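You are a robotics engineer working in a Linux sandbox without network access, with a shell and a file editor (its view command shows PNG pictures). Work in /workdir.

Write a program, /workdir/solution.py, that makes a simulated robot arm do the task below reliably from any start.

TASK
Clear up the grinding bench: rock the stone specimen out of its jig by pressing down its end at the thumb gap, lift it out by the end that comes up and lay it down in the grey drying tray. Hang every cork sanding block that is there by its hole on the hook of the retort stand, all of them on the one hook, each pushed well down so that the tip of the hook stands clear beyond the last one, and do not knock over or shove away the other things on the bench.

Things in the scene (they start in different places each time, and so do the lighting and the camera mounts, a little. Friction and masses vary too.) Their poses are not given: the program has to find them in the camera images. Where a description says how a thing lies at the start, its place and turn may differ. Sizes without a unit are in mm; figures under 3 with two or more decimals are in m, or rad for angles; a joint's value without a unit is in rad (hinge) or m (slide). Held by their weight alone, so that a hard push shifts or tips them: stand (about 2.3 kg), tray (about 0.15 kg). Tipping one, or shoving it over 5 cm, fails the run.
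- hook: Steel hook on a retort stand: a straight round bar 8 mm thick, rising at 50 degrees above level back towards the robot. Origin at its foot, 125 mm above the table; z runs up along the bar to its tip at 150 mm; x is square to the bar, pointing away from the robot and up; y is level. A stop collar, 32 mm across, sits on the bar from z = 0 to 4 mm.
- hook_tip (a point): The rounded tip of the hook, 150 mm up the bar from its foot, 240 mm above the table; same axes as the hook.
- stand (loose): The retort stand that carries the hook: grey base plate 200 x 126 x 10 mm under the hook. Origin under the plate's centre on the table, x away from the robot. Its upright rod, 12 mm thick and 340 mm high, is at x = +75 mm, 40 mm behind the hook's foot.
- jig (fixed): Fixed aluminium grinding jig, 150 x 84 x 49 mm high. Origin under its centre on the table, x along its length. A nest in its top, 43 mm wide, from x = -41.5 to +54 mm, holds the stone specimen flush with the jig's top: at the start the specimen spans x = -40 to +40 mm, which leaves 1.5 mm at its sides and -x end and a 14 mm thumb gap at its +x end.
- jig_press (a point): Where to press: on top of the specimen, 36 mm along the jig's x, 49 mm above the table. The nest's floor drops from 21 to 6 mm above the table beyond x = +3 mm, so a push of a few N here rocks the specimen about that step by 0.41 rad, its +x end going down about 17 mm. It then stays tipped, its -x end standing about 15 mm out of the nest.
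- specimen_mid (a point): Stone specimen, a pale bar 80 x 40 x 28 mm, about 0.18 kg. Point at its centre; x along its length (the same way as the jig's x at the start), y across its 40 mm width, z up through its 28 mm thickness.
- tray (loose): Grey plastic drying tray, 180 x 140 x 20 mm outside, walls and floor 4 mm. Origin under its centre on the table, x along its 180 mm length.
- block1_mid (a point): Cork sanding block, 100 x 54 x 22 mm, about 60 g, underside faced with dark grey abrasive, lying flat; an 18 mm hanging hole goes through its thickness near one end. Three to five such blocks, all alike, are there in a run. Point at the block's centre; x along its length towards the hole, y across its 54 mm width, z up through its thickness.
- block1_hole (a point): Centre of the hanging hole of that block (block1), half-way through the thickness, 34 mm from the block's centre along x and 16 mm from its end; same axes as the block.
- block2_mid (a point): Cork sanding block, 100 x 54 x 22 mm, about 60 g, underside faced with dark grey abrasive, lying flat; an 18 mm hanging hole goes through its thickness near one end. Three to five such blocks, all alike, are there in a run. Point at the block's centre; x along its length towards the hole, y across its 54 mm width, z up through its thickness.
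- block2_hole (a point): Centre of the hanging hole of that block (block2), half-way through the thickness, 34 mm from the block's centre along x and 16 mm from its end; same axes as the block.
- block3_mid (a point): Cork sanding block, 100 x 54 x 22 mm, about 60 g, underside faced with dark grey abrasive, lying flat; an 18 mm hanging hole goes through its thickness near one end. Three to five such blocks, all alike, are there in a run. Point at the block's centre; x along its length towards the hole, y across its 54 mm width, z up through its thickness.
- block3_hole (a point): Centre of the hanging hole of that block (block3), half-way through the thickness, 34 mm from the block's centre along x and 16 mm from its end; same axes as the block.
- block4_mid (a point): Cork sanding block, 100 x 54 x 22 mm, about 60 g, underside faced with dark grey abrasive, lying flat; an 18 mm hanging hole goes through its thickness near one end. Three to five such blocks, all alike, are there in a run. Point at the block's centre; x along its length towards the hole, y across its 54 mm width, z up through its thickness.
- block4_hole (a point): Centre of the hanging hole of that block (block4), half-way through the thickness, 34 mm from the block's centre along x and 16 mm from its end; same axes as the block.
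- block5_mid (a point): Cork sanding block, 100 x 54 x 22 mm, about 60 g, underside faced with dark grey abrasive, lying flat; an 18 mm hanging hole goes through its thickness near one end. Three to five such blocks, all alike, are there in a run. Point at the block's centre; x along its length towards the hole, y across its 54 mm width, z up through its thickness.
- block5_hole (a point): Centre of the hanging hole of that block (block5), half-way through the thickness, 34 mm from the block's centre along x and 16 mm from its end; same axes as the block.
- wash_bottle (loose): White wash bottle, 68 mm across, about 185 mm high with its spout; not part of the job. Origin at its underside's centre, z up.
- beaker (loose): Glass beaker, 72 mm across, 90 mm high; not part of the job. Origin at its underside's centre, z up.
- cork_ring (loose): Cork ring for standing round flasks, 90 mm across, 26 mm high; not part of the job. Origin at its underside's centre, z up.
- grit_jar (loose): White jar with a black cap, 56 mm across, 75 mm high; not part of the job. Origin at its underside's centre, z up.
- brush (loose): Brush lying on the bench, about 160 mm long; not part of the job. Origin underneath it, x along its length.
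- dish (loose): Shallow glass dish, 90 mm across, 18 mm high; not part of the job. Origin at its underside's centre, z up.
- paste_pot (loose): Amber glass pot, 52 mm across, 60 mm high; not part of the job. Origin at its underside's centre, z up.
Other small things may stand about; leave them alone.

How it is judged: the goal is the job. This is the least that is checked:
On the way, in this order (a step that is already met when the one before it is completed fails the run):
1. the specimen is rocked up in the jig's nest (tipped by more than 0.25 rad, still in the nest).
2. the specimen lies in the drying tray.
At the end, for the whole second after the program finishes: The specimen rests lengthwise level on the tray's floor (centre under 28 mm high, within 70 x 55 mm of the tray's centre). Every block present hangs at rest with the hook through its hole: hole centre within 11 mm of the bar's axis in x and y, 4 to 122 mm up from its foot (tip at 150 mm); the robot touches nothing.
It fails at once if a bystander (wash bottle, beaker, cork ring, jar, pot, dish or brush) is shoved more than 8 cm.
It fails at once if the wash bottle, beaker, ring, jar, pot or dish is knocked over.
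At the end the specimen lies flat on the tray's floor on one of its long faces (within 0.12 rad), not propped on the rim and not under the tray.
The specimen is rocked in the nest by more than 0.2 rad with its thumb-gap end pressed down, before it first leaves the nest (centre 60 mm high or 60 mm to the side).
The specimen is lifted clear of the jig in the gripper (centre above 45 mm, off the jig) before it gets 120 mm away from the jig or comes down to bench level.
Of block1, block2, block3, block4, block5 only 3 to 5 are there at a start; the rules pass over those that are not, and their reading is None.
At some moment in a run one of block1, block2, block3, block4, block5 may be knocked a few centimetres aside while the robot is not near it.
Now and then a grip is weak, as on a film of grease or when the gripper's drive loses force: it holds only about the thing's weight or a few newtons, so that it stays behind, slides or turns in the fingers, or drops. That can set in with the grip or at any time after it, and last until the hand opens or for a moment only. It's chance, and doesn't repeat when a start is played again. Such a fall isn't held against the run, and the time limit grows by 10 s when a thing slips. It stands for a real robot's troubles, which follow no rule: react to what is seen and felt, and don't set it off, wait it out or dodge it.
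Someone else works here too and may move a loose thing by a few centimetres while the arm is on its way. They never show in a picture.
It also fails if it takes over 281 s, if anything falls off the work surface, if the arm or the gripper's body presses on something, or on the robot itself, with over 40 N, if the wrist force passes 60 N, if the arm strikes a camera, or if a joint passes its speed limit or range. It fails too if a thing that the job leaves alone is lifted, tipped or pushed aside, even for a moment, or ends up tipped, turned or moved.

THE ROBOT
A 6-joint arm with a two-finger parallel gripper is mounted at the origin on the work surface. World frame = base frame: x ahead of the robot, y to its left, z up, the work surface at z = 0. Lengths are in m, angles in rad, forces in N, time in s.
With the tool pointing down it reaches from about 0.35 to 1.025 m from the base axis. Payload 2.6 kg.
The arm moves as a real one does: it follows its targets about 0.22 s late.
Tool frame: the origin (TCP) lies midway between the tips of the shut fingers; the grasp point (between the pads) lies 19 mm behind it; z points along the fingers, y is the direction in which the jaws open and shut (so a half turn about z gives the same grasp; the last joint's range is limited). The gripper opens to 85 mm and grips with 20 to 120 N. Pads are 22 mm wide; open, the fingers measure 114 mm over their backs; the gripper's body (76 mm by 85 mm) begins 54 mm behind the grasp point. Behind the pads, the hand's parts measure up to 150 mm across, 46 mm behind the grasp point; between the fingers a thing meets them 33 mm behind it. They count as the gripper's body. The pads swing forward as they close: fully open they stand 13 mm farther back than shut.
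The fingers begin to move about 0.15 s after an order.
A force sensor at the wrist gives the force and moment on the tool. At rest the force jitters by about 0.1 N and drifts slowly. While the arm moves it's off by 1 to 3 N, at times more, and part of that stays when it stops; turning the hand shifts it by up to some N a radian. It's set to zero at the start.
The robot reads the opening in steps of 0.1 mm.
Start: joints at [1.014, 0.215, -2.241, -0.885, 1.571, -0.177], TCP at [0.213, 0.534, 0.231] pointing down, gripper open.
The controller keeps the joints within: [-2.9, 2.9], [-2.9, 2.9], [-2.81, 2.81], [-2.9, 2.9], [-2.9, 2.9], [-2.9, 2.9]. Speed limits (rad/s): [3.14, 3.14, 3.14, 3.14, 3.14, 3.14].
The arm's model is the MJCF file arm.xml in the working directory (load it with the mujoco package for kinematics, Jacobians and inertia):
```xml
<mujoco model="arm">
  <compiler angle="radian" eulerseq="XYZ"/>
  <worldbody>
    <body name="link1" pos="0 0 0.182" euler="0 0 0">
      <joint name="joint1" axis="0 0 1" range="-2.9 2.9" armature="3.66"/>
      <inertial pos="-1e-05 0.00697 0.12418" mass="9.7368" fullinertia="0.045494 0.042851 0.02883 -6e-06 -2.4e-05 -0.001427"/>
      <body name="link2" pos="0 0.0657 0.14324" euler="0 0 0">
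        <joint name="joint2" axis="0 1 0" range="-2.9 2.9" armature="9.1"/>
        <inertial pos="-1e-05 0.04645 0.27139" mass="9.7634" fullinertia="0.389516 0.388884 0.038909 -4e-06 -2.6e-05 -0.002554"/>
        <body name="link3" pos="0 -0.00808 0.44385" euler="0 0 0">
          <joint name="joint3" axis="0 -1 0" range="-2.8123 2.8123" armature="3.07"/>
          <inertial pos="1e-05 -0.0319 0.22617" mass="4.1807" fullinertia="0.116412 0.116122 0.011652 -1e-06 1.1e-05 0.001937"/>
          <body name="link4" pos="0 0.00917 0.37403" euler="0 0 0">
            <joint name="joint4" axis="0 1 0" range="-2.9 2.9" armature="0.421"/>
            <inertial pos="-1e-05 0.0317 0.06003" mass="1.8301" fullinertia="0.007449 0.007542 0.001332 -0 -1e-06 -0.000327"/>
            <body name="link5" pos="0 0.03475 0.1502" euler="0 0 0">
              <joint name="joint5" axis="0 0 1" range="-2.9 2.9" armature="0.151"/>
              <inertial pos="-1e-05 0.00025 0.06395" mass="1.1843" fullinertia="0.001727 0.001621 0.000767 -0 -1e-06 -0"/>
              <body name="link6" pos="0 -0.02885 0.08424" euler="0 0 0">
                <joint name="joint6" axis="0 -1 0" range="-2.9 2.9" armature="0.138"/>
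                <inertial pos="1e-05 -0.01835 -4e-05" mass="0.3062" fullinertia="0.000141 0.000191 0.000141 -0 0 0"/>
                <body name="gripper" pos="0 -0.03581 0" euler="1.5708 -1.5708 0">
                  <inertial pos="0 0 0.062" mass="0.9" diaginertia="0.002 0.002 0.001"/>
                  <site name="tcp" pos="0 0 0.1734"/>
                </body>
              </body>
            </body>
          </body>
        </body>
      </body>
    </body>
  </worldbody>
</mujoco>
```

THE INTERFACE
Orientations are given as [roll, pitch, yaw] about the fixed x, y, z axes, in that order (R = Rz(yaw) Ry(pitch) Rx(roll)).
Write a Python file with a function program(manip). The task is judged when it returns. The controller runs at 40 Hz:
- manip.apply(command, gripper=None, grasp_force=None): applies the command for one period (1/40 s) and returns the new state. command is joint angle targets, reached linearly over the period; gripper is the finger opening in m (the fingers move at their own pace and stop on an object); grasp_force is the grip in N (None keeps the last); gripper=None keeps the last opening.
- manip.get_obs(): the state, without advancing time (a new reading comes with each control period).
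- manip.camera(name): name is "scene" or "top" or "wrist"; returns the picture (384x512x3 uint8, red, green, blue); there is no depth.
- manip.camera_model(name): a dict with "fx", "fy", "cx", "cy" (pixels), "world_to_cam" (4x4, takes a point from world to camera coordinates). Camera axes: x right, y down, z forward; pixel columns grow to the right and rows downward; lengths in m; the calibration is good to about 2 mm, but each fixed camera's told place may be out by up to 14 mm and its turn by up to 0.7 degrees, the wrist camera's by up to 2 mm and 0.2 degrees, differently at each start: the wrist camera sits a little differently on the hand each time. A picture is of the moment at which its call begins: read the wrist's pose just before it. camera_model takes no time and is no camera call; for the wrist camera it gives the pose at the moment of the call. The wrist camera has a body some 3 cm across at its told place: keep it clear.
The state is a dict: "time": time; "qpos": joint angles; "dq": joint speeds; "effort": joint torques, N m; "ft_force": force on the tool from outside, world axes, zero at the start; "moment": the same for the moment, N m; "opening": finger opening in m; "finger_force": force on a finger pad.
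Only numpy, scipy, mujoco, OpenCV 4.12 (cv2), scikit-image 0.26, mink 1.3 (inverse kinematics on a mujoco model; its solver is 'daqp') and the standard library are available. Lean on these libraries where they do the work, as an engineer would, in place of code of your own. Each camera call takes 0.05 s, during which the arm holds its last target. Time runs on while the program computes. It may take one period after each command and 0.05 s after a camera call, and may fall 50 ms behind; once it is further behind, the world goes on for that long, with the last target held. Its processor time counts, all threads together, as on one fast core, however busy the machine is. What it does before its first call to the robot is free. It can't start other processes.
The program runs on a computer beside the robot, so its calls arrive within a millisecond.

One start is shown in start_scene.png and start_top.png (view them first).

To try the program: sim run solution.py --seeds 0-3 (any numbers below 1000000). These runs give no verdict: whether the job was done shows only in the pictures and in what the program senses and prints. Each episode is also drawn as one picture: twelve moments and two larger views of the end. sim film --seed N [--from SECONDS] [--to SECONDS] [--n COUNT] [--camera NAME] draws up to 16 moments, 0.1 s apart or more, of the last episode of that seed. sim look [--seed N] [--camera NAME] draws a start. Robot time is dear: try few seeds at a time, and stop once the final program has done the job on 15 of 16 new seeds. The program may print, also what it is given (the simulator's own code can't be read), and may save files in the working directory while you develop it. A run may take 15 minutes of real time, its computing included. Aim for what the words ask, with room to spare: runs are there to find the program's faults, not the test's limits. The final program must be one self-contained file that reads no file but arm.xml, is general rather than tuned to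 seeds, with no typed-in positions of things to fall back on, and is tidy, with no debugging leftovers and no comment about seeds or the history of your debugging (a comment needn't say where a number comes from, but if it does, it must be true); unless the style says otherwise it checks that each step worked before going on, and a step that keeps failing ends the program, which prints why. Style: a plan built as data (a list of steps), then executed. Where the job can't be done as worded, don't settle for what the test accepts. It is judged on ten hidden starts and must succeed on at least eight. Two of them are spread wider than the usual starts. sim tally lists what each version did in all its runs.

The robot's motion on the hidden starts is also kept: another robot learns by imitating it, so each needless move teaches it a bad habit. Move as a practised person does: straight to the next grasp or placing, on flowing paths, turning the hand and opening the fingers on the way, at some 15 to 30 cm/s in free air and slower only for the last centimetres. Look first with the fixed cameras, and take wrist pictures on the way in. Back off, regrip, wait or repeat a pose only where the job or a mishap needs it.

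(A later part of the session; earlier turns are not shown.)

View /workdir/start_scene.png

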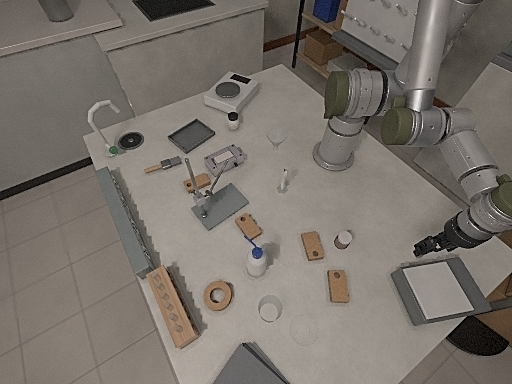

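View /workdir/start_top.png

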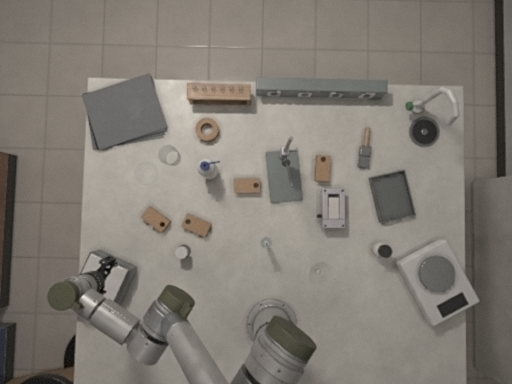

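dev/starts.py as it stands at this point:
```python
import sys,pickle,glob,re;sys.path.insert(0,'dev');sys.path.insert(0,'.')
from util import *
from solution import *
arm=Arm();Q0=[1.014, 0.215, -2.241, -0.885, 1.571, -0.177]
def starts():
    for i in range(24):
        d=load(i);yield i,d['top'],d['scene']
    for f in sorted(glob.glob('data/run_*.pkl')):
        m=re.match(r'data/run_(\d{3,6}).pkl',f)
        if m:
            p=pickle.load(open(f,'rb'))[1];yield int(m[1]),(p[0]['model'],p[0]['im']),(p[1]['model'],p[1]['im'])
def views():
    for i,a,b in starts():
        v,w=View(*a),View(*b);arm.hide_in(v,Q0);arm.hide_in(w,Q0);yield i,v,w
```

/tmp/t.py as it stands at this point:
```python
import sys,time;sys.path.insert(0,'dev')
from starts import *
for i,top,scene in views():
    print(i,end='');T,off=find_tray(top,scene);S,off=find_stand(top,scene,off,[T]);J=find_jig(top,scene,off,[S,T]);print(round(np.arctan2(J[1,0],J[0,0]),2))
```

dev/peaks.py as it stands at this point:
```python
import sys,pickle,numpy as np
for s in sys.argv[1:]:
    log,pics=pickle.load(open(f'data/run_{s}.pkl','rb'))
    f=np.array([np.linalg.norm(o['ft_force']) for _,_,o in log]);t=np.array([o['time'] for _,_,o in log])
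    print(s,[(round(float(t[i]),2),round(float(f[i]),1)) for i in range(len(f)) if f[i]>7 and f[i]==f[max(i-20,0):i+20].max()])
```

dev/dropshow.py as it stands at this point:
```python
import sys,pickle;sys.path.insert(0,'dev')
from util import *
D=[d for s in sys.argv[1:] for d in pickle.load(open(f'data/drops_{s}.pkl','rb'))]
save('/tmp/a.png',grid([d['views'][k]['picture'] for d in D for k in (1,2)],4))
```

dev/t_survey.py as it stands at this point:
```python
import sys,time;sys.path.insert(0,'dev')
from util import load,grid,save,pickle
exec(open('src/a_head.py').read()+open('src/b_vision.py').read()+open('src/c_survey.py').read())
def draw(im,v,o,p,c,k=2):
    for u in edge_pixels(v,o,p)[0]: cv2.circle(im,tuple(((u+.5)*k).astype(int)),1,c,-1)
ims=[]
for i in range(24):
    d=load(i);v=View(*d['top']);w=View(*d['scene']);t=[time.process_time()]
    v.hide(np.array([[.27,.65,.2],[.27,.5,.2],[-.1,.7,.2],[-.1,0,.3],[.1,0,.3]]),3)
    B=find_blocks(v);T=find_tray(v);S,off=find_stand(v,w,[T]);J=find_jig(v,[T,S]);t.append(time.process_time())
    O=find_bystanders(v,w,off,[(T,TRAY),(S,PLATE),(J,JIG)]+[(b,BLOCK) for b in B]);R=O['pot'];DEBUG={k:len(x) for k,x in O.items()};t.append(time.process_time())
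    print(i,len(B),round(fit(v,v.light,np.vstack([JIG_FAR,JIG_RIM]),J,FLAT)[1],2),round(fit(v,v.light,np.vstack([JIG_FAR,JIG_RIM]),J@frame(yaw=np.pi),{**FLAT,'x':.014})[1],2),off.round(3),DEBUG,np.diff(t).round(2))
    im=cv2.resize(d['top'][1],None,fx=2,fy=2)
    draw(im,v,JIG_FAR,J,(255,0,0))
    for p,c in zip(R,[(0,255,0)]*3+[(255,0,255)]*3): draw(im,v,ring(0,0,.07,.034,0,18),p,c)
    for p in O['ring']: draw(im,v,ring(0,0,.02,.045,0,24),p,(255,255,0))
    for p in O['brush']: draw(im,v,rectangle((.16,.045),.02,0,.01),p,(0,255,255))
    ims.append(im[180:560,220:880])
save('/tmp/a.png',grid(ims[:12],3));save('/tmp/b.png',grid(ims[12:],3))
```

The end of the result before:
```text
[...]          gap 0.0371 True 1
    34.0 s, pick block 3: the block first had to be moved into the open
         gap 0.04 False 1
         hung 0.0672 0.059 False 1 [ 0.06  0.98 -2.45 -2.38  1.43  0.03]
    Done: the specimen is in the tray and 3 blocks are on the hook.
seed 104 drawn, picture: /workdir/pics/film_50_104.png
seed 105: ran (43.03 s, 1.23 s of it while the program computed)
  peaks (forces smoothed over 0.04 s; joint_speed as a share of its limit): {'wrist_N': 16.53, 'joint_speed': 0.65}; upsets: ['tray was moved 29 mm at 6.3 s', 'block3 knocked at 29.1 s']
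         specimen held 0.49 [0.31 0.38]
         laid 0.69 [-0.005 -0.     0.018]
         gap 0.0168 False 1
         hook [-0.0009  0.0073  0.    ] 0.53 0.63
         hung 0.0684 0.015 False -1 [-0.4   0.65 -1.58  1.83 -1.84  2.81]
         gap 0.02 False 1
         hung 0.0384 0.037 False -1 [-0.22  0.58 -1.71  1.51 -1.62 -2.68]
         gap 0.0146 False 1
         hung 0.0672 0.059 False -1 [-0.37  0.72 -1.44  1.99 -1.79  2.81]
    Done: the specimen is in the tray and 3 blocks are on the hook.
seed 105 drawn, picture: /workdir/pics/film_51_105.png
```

```bash
cd /workdir && export OMP_NUM_THREADS=1 OPENBLAS_NUM_THREADS=1 && cat > dev/hem.py <<'E'
import sys,time;sys.path.insert(0,'dev')
from starts import *
class M:
    def __init__(s,pics,log): s.p=pics;s.log=log;s.k=0
    def get_obs(s): return s.p[s.k]['obs']
    def camera_model(s,n): return next(p for p in s.p[s.k:] if p['name']==n)['model'] if n!='wrist' else s.wm
    def camera(s,n): return next(p for p in s.p[s.k:] if p['name']==n)['im']
ims=[]
for spec in sys.argv[1:]:
    s,t=spec.split(':');log,pics=pickle.load(open(f'data/run_{s}.pkl','rb'))
    m=M(pics,log);w=next(p for p in pics if p['name']=='wrist');a=Arm()
    m.wm=dict(w['model'],world_to_cam=np.array(w['model']['world_to_cam'])@a.pose(w['obs']['qpos'])@inv(a.pose(pics[0]['obs']['qpos'])))
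    r=Robot(m,a);b=Bench(r)
    m.k=max(i for i,p in enumerate(pics) if p['name']=='top' and p['obs']['time']<float(t))
    r.target=np.array(pics[m.k]['obs']['qpos']);n=b.block_count
    old=b.blocks;top=r.look('top');b.hung=[.02,.042,.064,.086][:n-1];b.blocks=[];b.update_blocks(top)
    if not b.blocks:
        m.k=next(i for i,p in enumerate(pics) if i>m.k and p['name']=='wrist');m.k+=1;p=pics[m.k];b.blocks=find_blocks(View(p['model'],p['im']))
    b.hook_seen=True
    G=grasps_for_hanging(r,b);print(s,[(x.pose[:2,3].round(3),round(np.arctan2(x.pose[1,0],x.pose[0,0]),2)) for x in b.blocks],len(G))
    for g in sorted(G,key=lambda g:-g.gap)[:3]:
        a.arrange(b.things(without=[g.block]),g.opening);j=min(g.goal.joints,key=a.gap);a.gap(j);c=a.data.contact
        k=np.argmin(c.dist) if a.data.ncon else None
        names={x:n for n,sl in a.things.items() for gs in sl for x in gs}|{a.camera:'cam'}|{f:f'finger{i}' for i,f in enumerate(a.fingers)}
        print('  ',round(g.cost,1),round(g.gap,4),(inv(g.block.pose)@g.goal.track.poses[-1])[0,2:].round(3),[names.get(x,x) for x in c.geom[k]] if k is not None else '')
    print('  ',{k:[p[:2,3].round(2).tolist() for p in v] for k,v in b.bystanders.items()})
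    im=cv2.resize(top.picture,None,fx=3,fy=3,interpolation=cv2.INTER_CUBIC)
    for k,v in b.bystanders.items():
        for p in v: cv2.putText(im,k,tuple((top.project(p[:3,3])*3).astype(int).tolist()),0,.5,(255,0,0),1)
    ims.append(im[250:850,300:1200])
save('/tmp/a.png',grid(ims,2))
E
python dev/hem.py 103:38 104:28 3:52
```

View /tmp/a.png

```text
103 [(array([ 0.544, -0.084]), np.float64(0.27))] 16
   43.2 -0.0257 [0.343 0.   ] ['jig', 'finger2']
   43.2 -0.0257 [0.343 0.   ] ['jig', 'finger2']
   42.8 -0.0261 [0.343 0.   ] ['jig', 'finger2']
   {'bottle': [[0.65, 0.44]], 'brush': [[0.74, -0.35]], 'ring': [[0.76, -0.56], [0.69, 0.3], [0.76, 0.48]], 'beaker': [[0.58, 0.36]], 'jar': [[0.34, -0.34], [0.33, 0.34], [0.64, 0.3]]}
104 [(array([0.451, 0.307]), np.float64(2.79))] 12
   42.1 -0.0192 [-0.169 -0.034] ['bottle', np.int32(53)]
   41.7 -0.0195 [-0.169 -0.034] ['bottle', np.int32(53)]
   42.4 -0.0215 [-0.1  -0.03] ['bottle', np.int32(52)]
   {'bottle': [[0.56, 0.27]], 'brush': [[0.63, -0.2]], 'ring': [[0.75, -0.58], [0.67, 0.29], [0.74, 0.47]], 'beaker': [[0.6, 0.45]], 'jar': [[0.29, -0.35], [0.26, 0.36]]}
3 [(array([0.348, 0.381]), np.float64(-2.78))] 16
   38.5 -0.0037 [ 0.256 -0.018] ['jar', 'finger3']
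   35.9 -0.0069 [-0.  0.] ['jar', 'finger3']
   35.4 -0.0069 [-0.  0.] ['jar', 'finger3']
   {'bottle': [[0.66, 0.37]], 'brush': [[0.73, -0.39]], 'ring': [[0.76, -0.6], [0.75, 0.2], [0.89, 0.3]], 'beaker': [[0.59, 0.44]], 'jar': [[0.31, -0.4], [0.62, 0.32], [0.34, 0.47], [0.75, -0.59]]}
```

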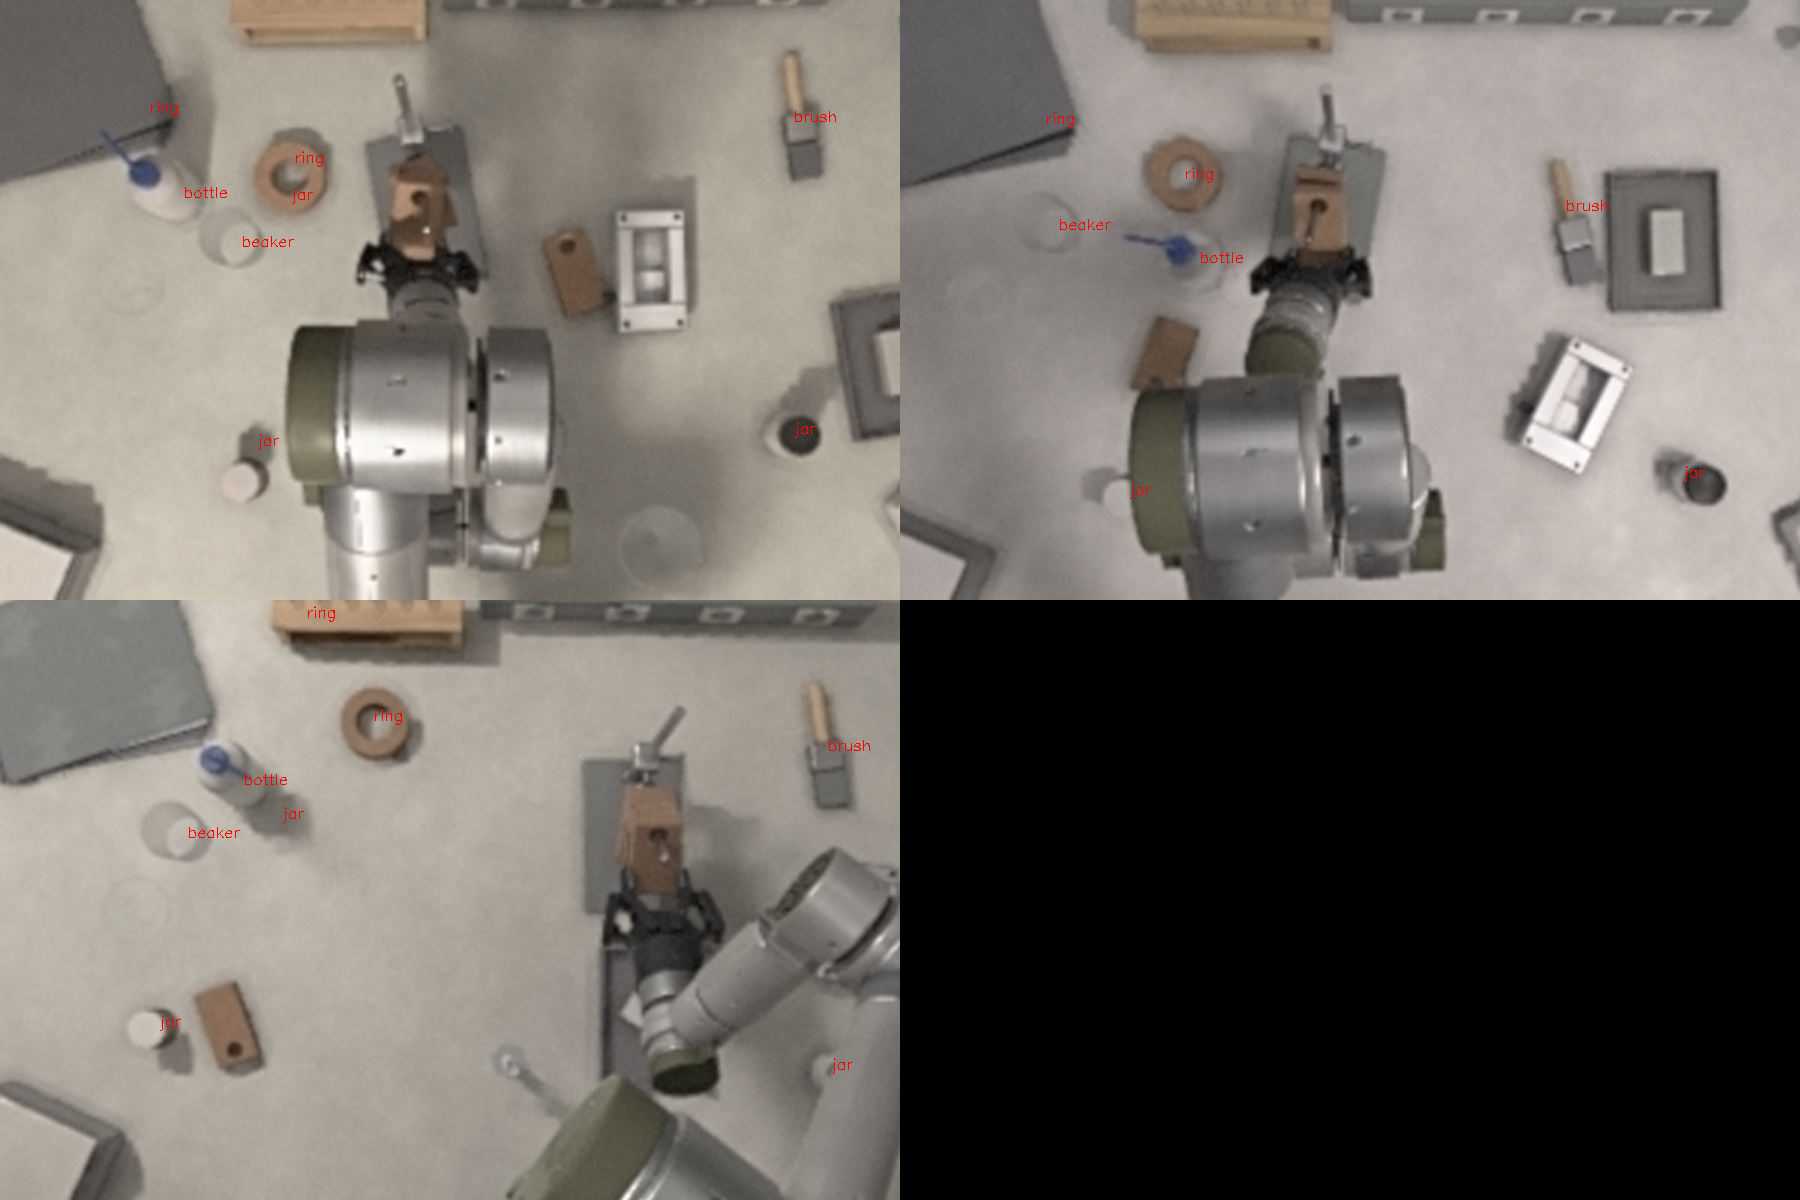

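```bash
cd /workdir && export OMP_NUM_THREADS=1 OPENBLAS_NUM_THREADS=1 && cat > dev/t_by.py <<'E'
import sys,time;sys.path.insert(0,'dev')
from starts import *
A=[];B=[]
for i,top,scene in views():
    K=find_blocks(top);T,off=find_tray(top,scene);S,off=find_stand(top,scene,off,[T]);J=find_jig(top,scene,off,[S,T])
    O=find_bystanders(top,scene,off,[(T,TRAY),(S,PLATE),(J,JIG)]+[(b.pose,BLOCK) for b in K])
    for v,o,L,crop in ((top,0*off,A,(110,260,130,400)),(scene,off,B,(90,384,130,400))):
        k=2.4 if L is A else 1.8;im=cv2.resize(v.picture,None,fx=k,fy=k,interpolation=cv2.INTER_CUBIC)
        for name,r,h,c in (('jar',.028,.068,(255,0,0)),('beaker',.034,.09,(0,160,255)),('ring',.045,.022,(255,255,0)),('bottle',.034,.14,(0,255,0))):
            for p in O.get(name,[]):
                for z in (0,h):
                    for u in edge_pixels(v,ring(0,0,z,r,0,12),shifted(p,o))[0]: cv2.circle(im,tuple(((u+.5)*k).astype(int).tolist()),1,c,-1)
        for p in O['brush']:
            for u in edge_pixels(v,rectangle(BRUSH,.02,0,.015),shifted(p,o))[0]: cv2.circle(im,tuple(((u+.5)*k).astype(int).tolist()),1,(255,0,255),-1)
        im=im[int(crop[0]*k):int(crop[1]*k),int(crop[2]*k):int(crop[3]*k)].copy();cv2.putText(im,str(i),(3,15),0,.5,(255,255,0),1);L.append(im)
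save('/tmp/a.png',grid(A[:15],3));save('/tmp/b.png',grid(A[15:30],3));save('/tmp/c.png',grid(B[18:30],4))
E
python dev/t_by.py
```

View /tmp/a.png

View /tmp/c.png

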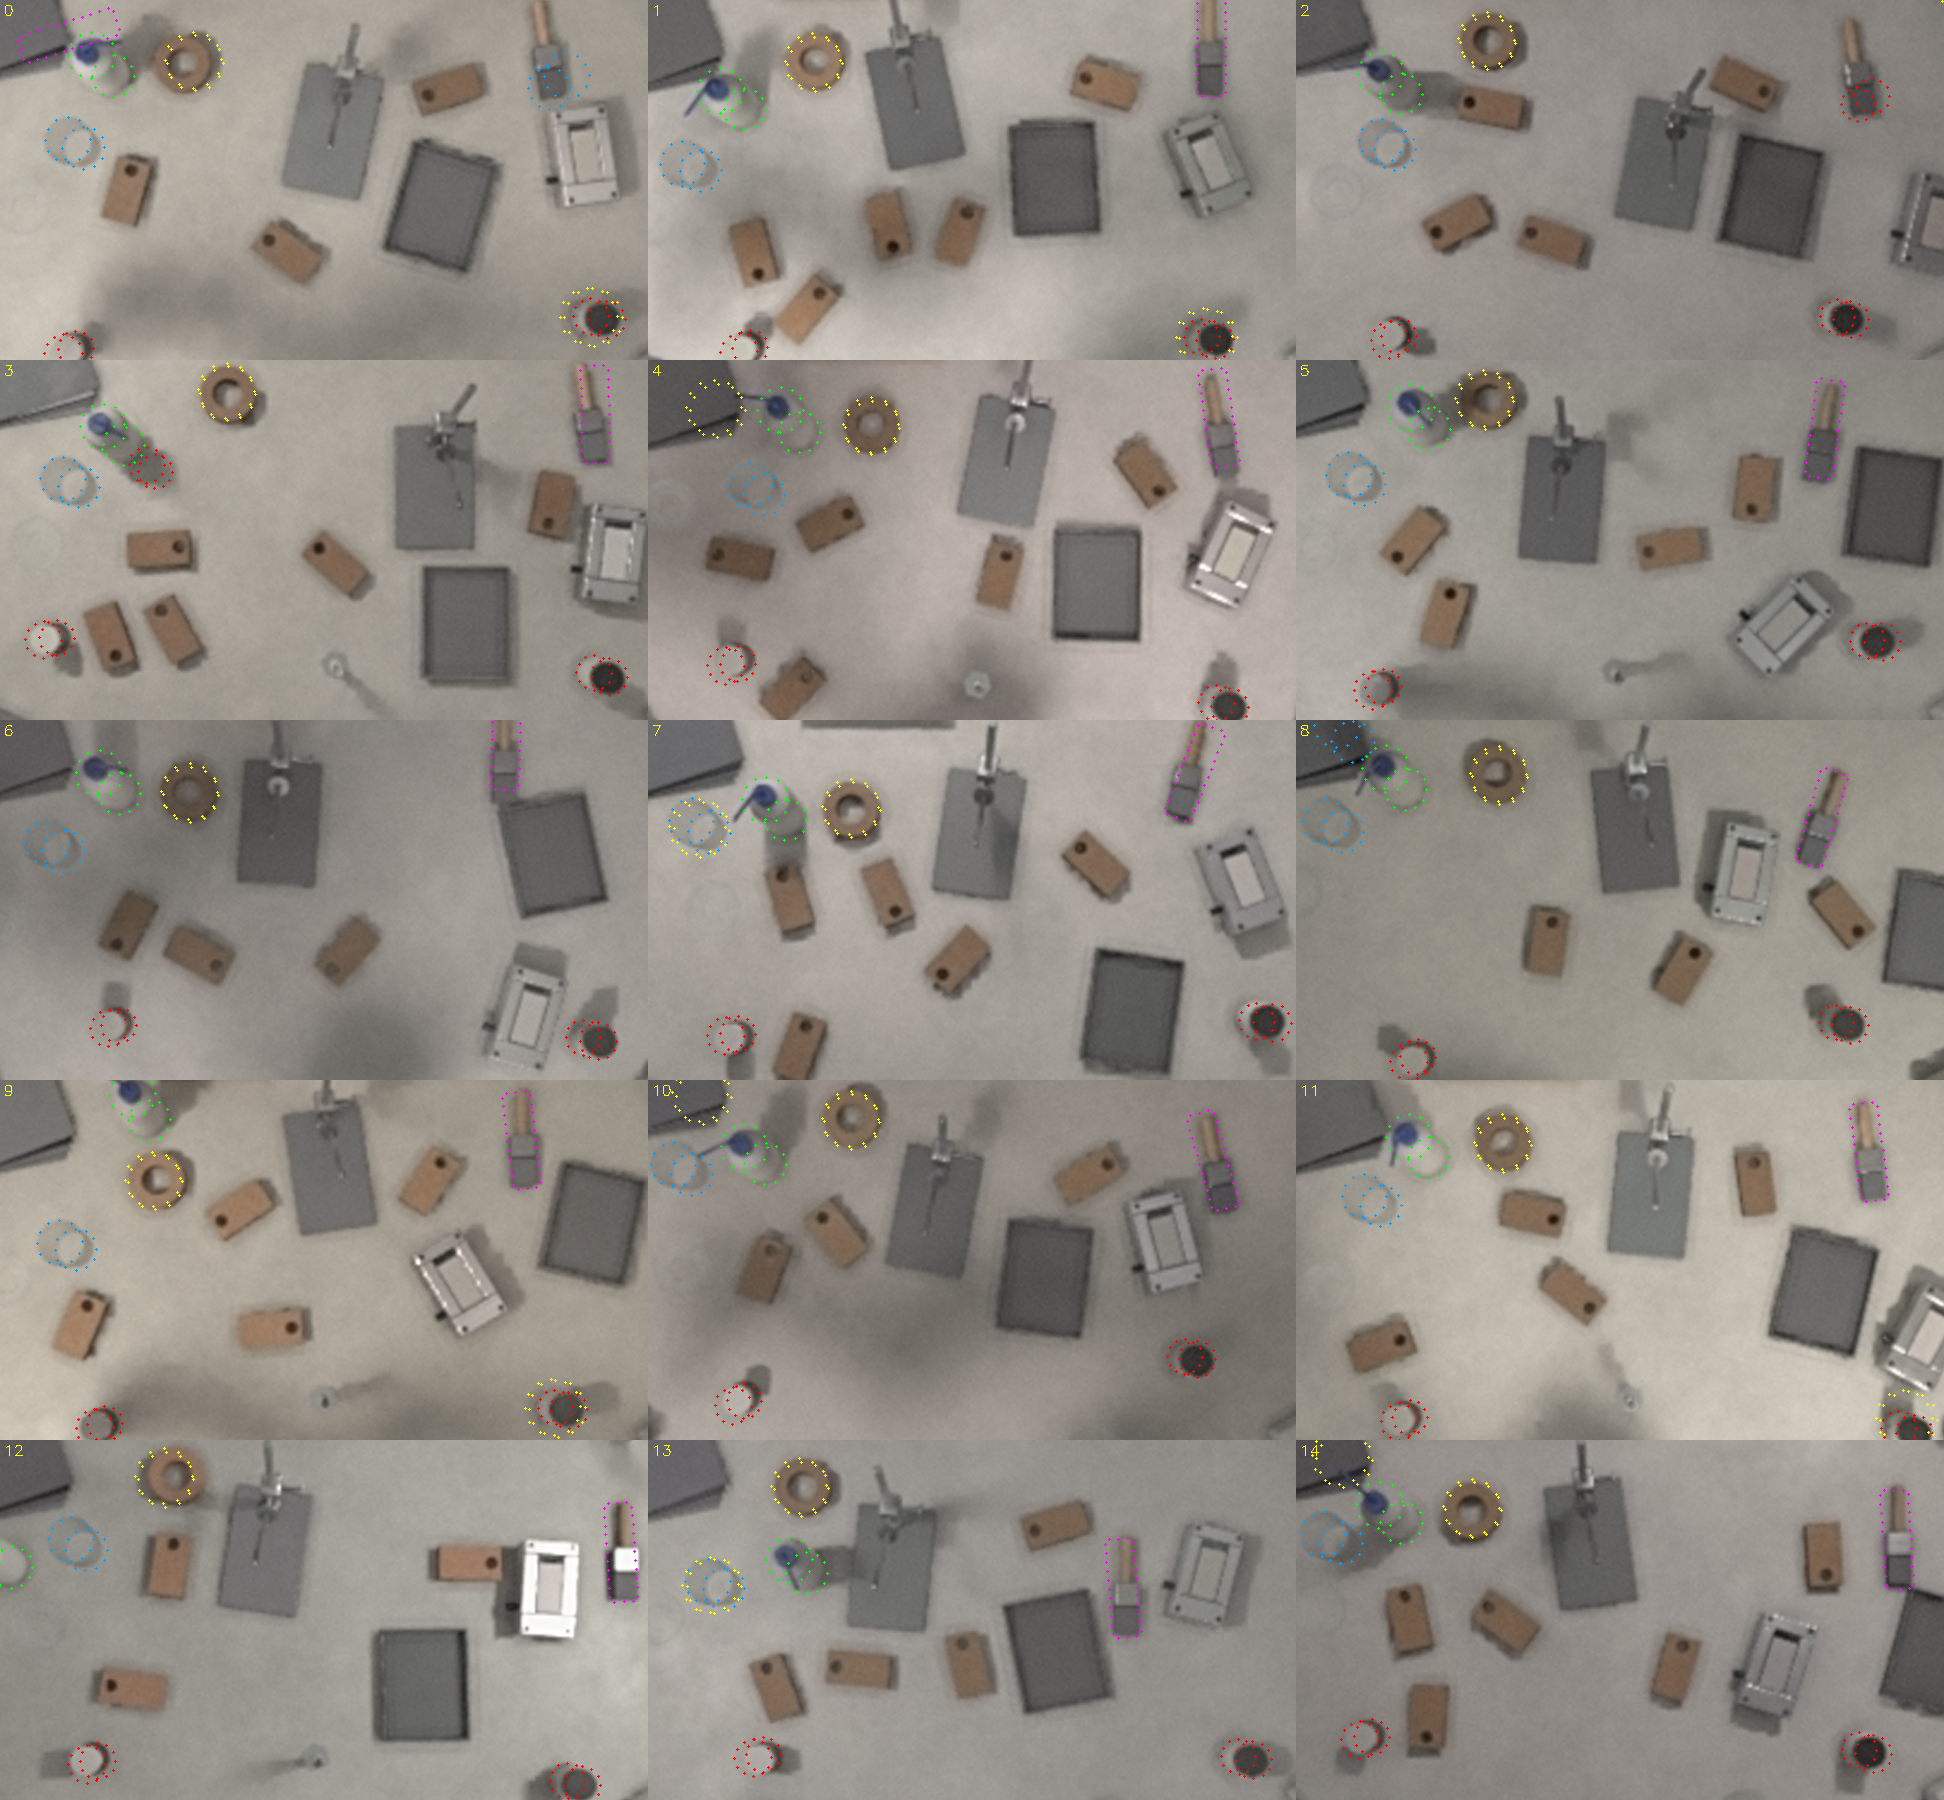

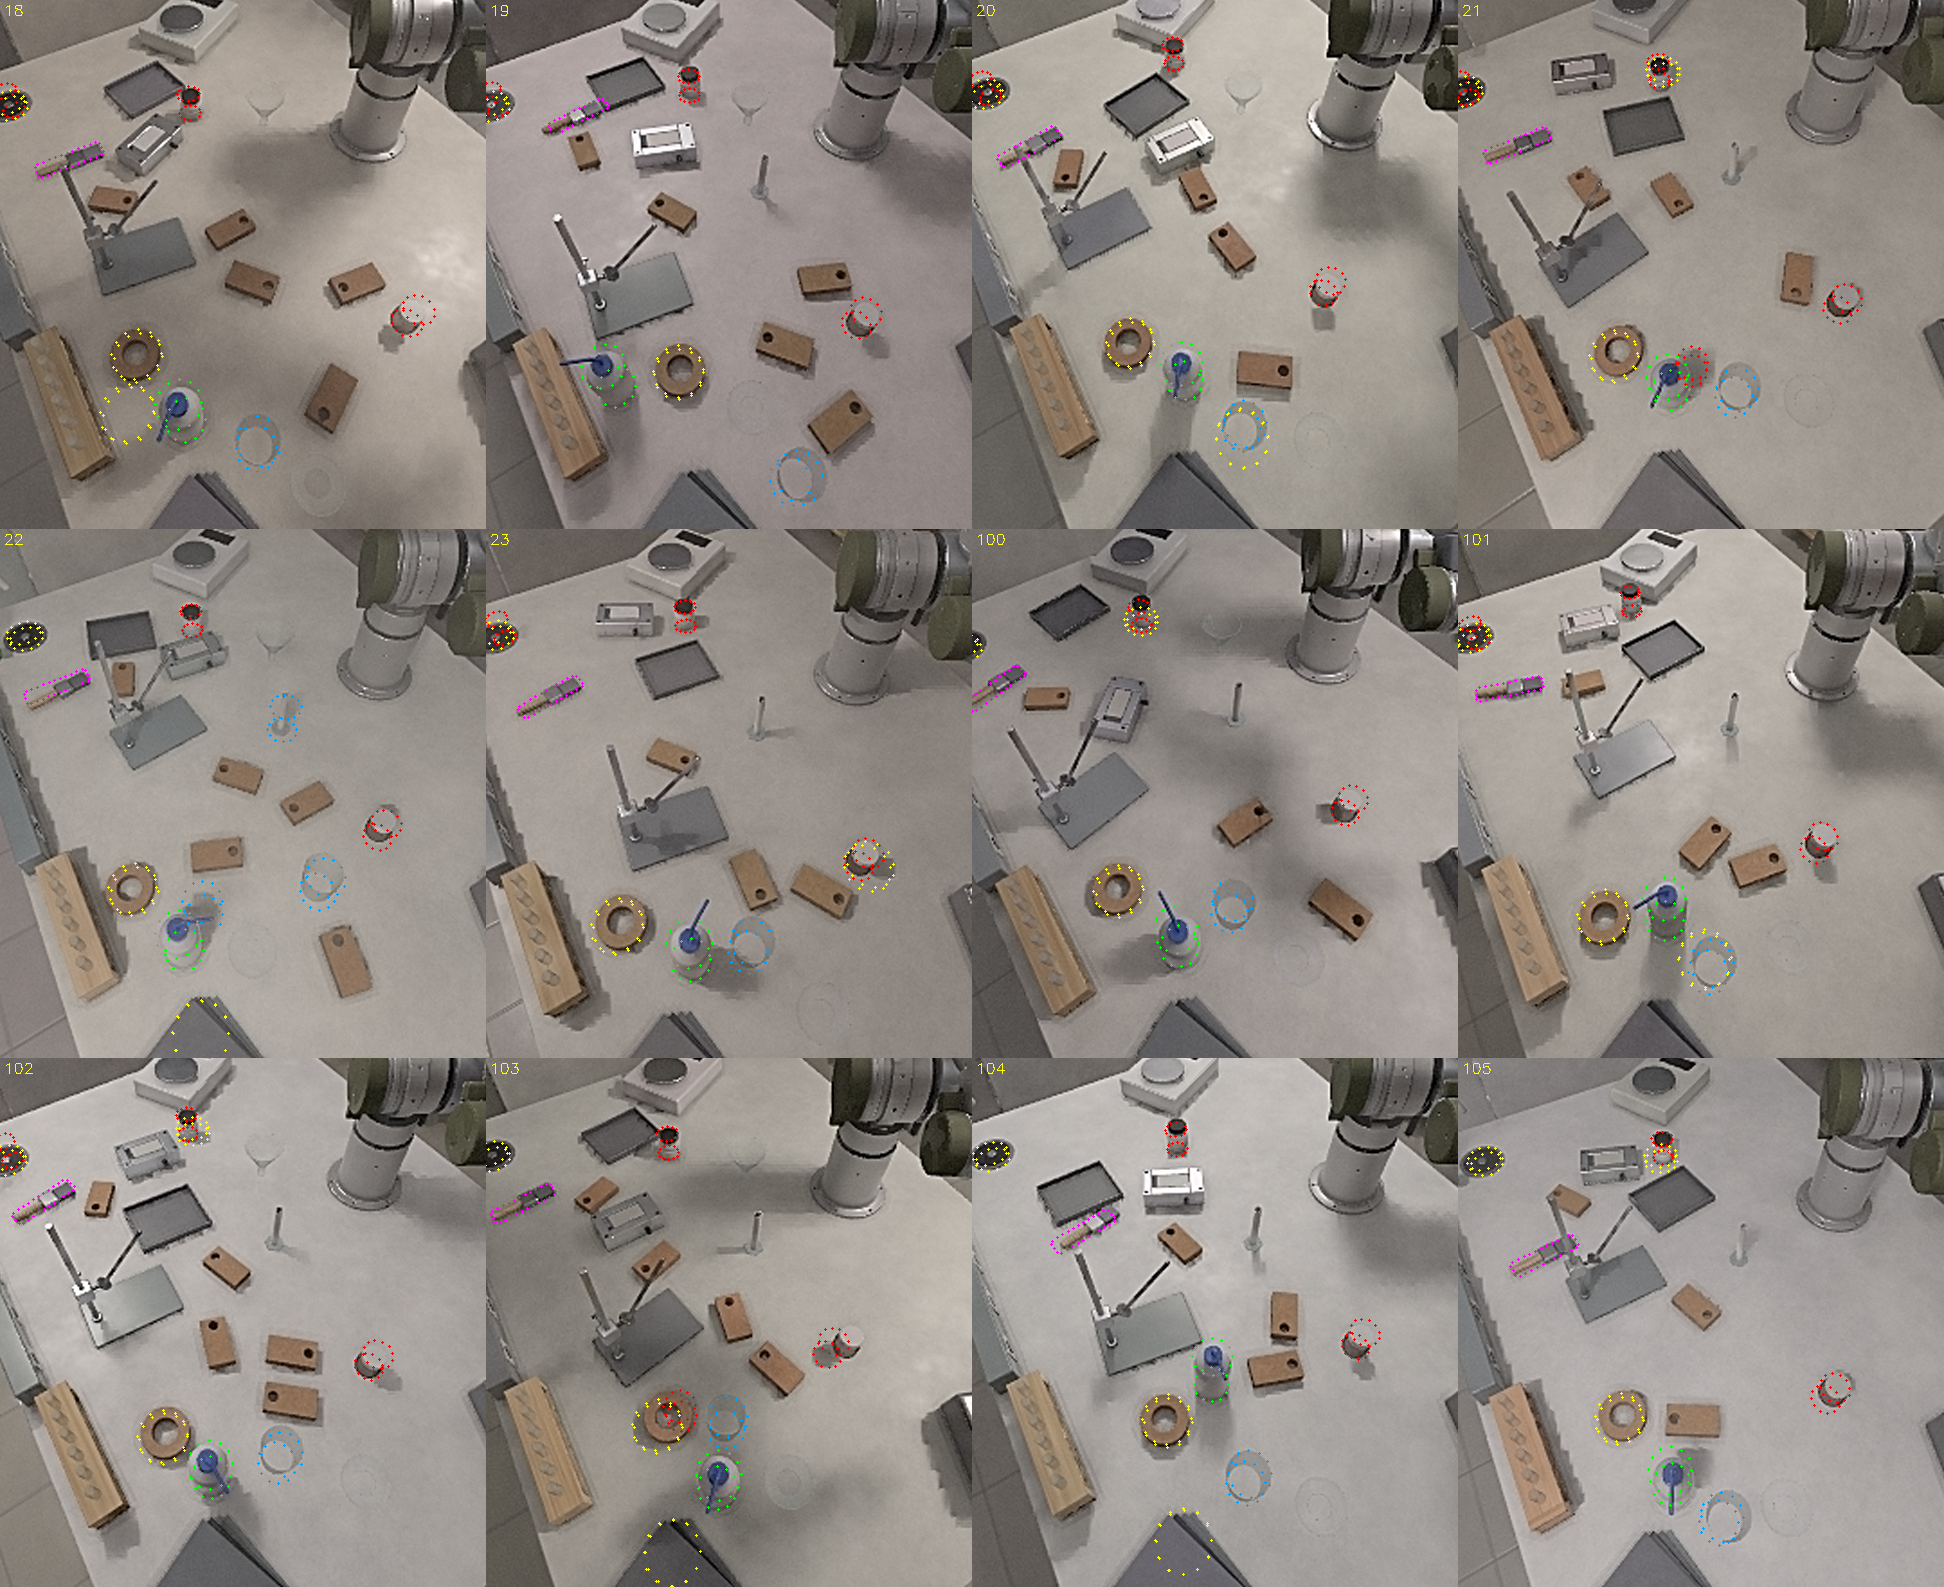

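```bash
cd /workdir && export OMP_NUM_THREADS=1 OPENBLAS_NUM_THREADS=1 && cat > /tmp/t.py <<'E'
import sys,time;sys.path.insert(0,'dev')
from starts import *
def ridge(view,area,cell,z):
    L=np.log(cv2.cvtColor(view.picture,cv2.COLOR_RGB2GRAY).astype(np.float32)+8)/.15
    fine=cv2.GaussianBlur(L,(0,0),1.6)-cv2.GaussianBlur(L,(0,0),.6)
    busy=cv2.dilate((np.abs(fine)>.35).astype(np.uint8),np.ones((5,5),np.uint8))|view.hidden
    f=view.rectified(np.clip(fine,-.12,.12)*(1-busy),area,z,cell)
    h=int(.045/cell)+3;u,v=np.mgrid[-h:h+1,-h:h+1];band=np.maximum(1-np.abs(np.hypot(u,v)-R/cell),0)
    return cv2.filter2D(f,-1,band/band.sum())
A=[];cell=.002
for i,top,scene in views():
    T,off=find_tray(top,scene);S,off=find_stand(top,scene,off,[T]);out=[]
    for R,z in ((.045,.018),(.044,.018),(.045,.009),(.044,.002)):
        a=ridge(top,BENCH,cell,z);b=ridge(scene,[(l+d,h+d+cell) for (l,h),d in zip(BENCH,off)],cell,z)[:a.shape[0],:a.shape[1]]
        s=a+cv2.dilate(b,np.ones((11,11),np.uint8));P=peaks(s,2,41)
        out.append([((np.array(BENCH)[:,0]+cell*p).round(2).tolist(),round(float(s[tuple(p)])*100,1)) for p in P])
    print(i,*[f'{o[0]} {o[1][1]}' for o in out])
E
python /tmp/t.py
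```

```text
0 ([0.9, 0.61], 5.9) 5.9 ([0.5, 0.5], 6.6) 5.7 ([0.9, -0.67], 5.8) 5.8 ([0.5, 0.5], 6.9) 6.6
1 ([0.11, -0.13], 5.8) 5.7 ([0.48, 0.56], 5.7) 5.7 ([0.1, -0.15], 6.7) 5.4 ([0.1, -0.15], 7.0) 6.4
2 ([0.89, -0.67], 5.9) 5.7 ([0.21, -0.18], 5.9) 5.9 ([0.89, -0.67], 6.3) 5.7 ([0.51, 0.46], 6.3) 6.3
3 ([0.86, -0.7], 6.2) 5.6 ([0.5, 0.5], 7.4) 6.2 ([0.5, 0.51], 6.3) 6.1 ([0.5, 0.51], 7.7) 6.5
4 ([0.59, 0.54], 5.8) 4.9 ([0.59, 0.54], 5.9) 5.0 ([0.59, 0.54], 5.3) 4.9 ([0.58, 0.53], 5.4) 4.7
5 ([0.52, 0.51], 5.3) 5.2 ([0.52, 0.51], 8.3) 5.4 ([0.52, 0.51], 5.7) 5.4 ([0.52, 0.52], 8.5) 6.1
6 ([0.49, 0.54], 8.1) 4.6 ([0.49, 0.54], 8.4) 4.9 ([0.49, 0.54], 8.2) 5.0 ([0.5, 0.54], 8.2) 4.9
7 ([0.65, 0.48], 5.8) 5.4 ([0.51, 0.46], 7.3) 5.9 ([0.51, 0.46], 5.7) 5.6 ([0.51, 0.46], 9.3) 5.9
8 ([0.18, 0.24], 6.2) 5.4 ([0.19, 0.26], 6.3) 6.2 ([0.1, 0.13], 6.3) 6.2 ([0.53, 0.53], 7.2) 6.8
9 ([0.69, 0.29], 5.0) 5.0 ([0.53, 0.54], 6.6) 5.2 ([0.1, -0.33], 5.7) 5.5 ([0.53, 0.55], 7.9) 5.6
10 ([0.9, -0.7], 7.5) 6.4 ([0.9, -0.7], 7.9) 6.0 ([0.48, 0.49], 6.4) 5.7 ([0.16, -0.24], 6.0) 5.5
11 ([0.17, -0.64], 6.8) 6.1 ([0.17, -0.64], 6.9) 6.7 ([0.17, -0.65], 6.8) 6.6 ([0.48, 0.52], 6.6) 6.4
12 ([0.63, 0.7], 8.8) 6.9 ([0.63, 0.7], 8.6) 7.1 ([0.63, 0.7], 8.3) 6.3 ([0.63, 0.69], 8.0) 7.0
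13 ([0.89, 0.65], 5.9) 5.4 ([0.55, 0.55], 7.7) 6.2 ([0.89, 0.63], 5.9) 5.8 ([0.55, 0.55], 10.0) 6.2
14 ([0.62, 0.47], 6.1) 5.7 ([0.51, 0.51], 8.2) 5.8 ([0.51, 0.52], 6.7) 6.1 ([0.51, 0.52], 9.6) 6.7
15 ([0.56, 0.57], 6.5) 5.9 ([0.56, 0.57], 7.8) 6.3 ([0.56, 0.57], 6.8) 6.6 ([0.56, 0.57], 7.8) 6.8
16 ([0.19, -0.2], 5.8) 5.6 ([0.48, 0.46], 6.7) 5.7 ([0.18, -0.2], 6.0) 5.5 ([0.18, -0.2], 5.7) 5.6
17 ([0.49, 0.5], 6.0) 5.9 ([0.49, 0.5], 8.8) 5.7 ([0.49, 0.5], 7.0) 6.1 ([0.49, 0.5], 11.0) 5.1
18 ([0.59, 0.55], 6.8) 5.6 ([0.59, 0.55], 7.6) 6.2 ([0.59, 0.55], 7.3) 5.3 ([0.59, 0.55], 7.5) 5.8
19 ([0.87, 0.53], 6.8) 6.7 ([0.82, 0.51], 6.7) 6.6 ([0.87, 0.53], 7.1) 5.8 ([0.87, 0.53], 7.0) 6.8
20 ([0.11, 0.25], 6.1) 6.0 ([0.52, 0.53], 6.7) 5.9 ([0.52, 0.53], 6.2) 5.4 ([0.52, 0.54], 7.5) 5.4
21 ([0.49, 0.52], 8.2) 5.7 ([0.49, 0.52], 10.3) 5.9 ([0.49, 0.52], 9.3) 5.3 ([0.49, 0.52], 11.3) 5.5
22 ([0.63, 0.41], 6.5) 5.5 ([0.63, 0.41], 8.7) 5.5 ([0.63, 0.41], 6.6) 5.9 ([0.63, 0.41], 7.4) 5.7
23 ([0.6, 0.41], 6.4) 6.3 ([0.6, 0.41], 6.7) 6.7 ([0.6, 0.41], 6.6) 6.4 ([0.54, 0.55], 7.0) 6.3
100 ([0.1, -0.15], 6.2) 6.0 ([0.54, 0.47], 6.9) 6.0 ([0.54, 0.47], 6.1) 5.6 ([0.54, 0.48], 7.8) 6.0
101 ([0.1, 0.22], 7.9) 5.3 ([0.1, 0.22], 7.9) 5.4 ([0.1, 0.22], 8.1) 5.2 ([0.1, 0.22], 9.0) 5.5
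102 ([0.5, 0.55], 6.6) 5.0 ([0.5, 0.54], 8.0) 4.8 ([0.5, 0.55], 7.2) 4.7 ([0.5, 0.55], 7.9) 5.2
103 ([0.54, 0.51], 9.3) 7.0 ([0.54, 0.51], 9.6) 7.1 ([0.55, 0.51], 9.6) 7.1 ([0.55, 0.51], 8.5) 7.2
104 ([0.51, 0.55], 6.4) 4.3 ([0.51, 0.55], 7.7) 4.2 ([0.51, 0.55], 7.0) 4.7 ([0.51, 0.55], 9.6) 4.4
105 ([0.54, 0.53], 7.3) 5.6 ([0.54, 0.53], 10.8) 5.9 ([0.54, 0.53], 8.1) 5.4 ([0.54, 0.53], 8.8) 5.1
```

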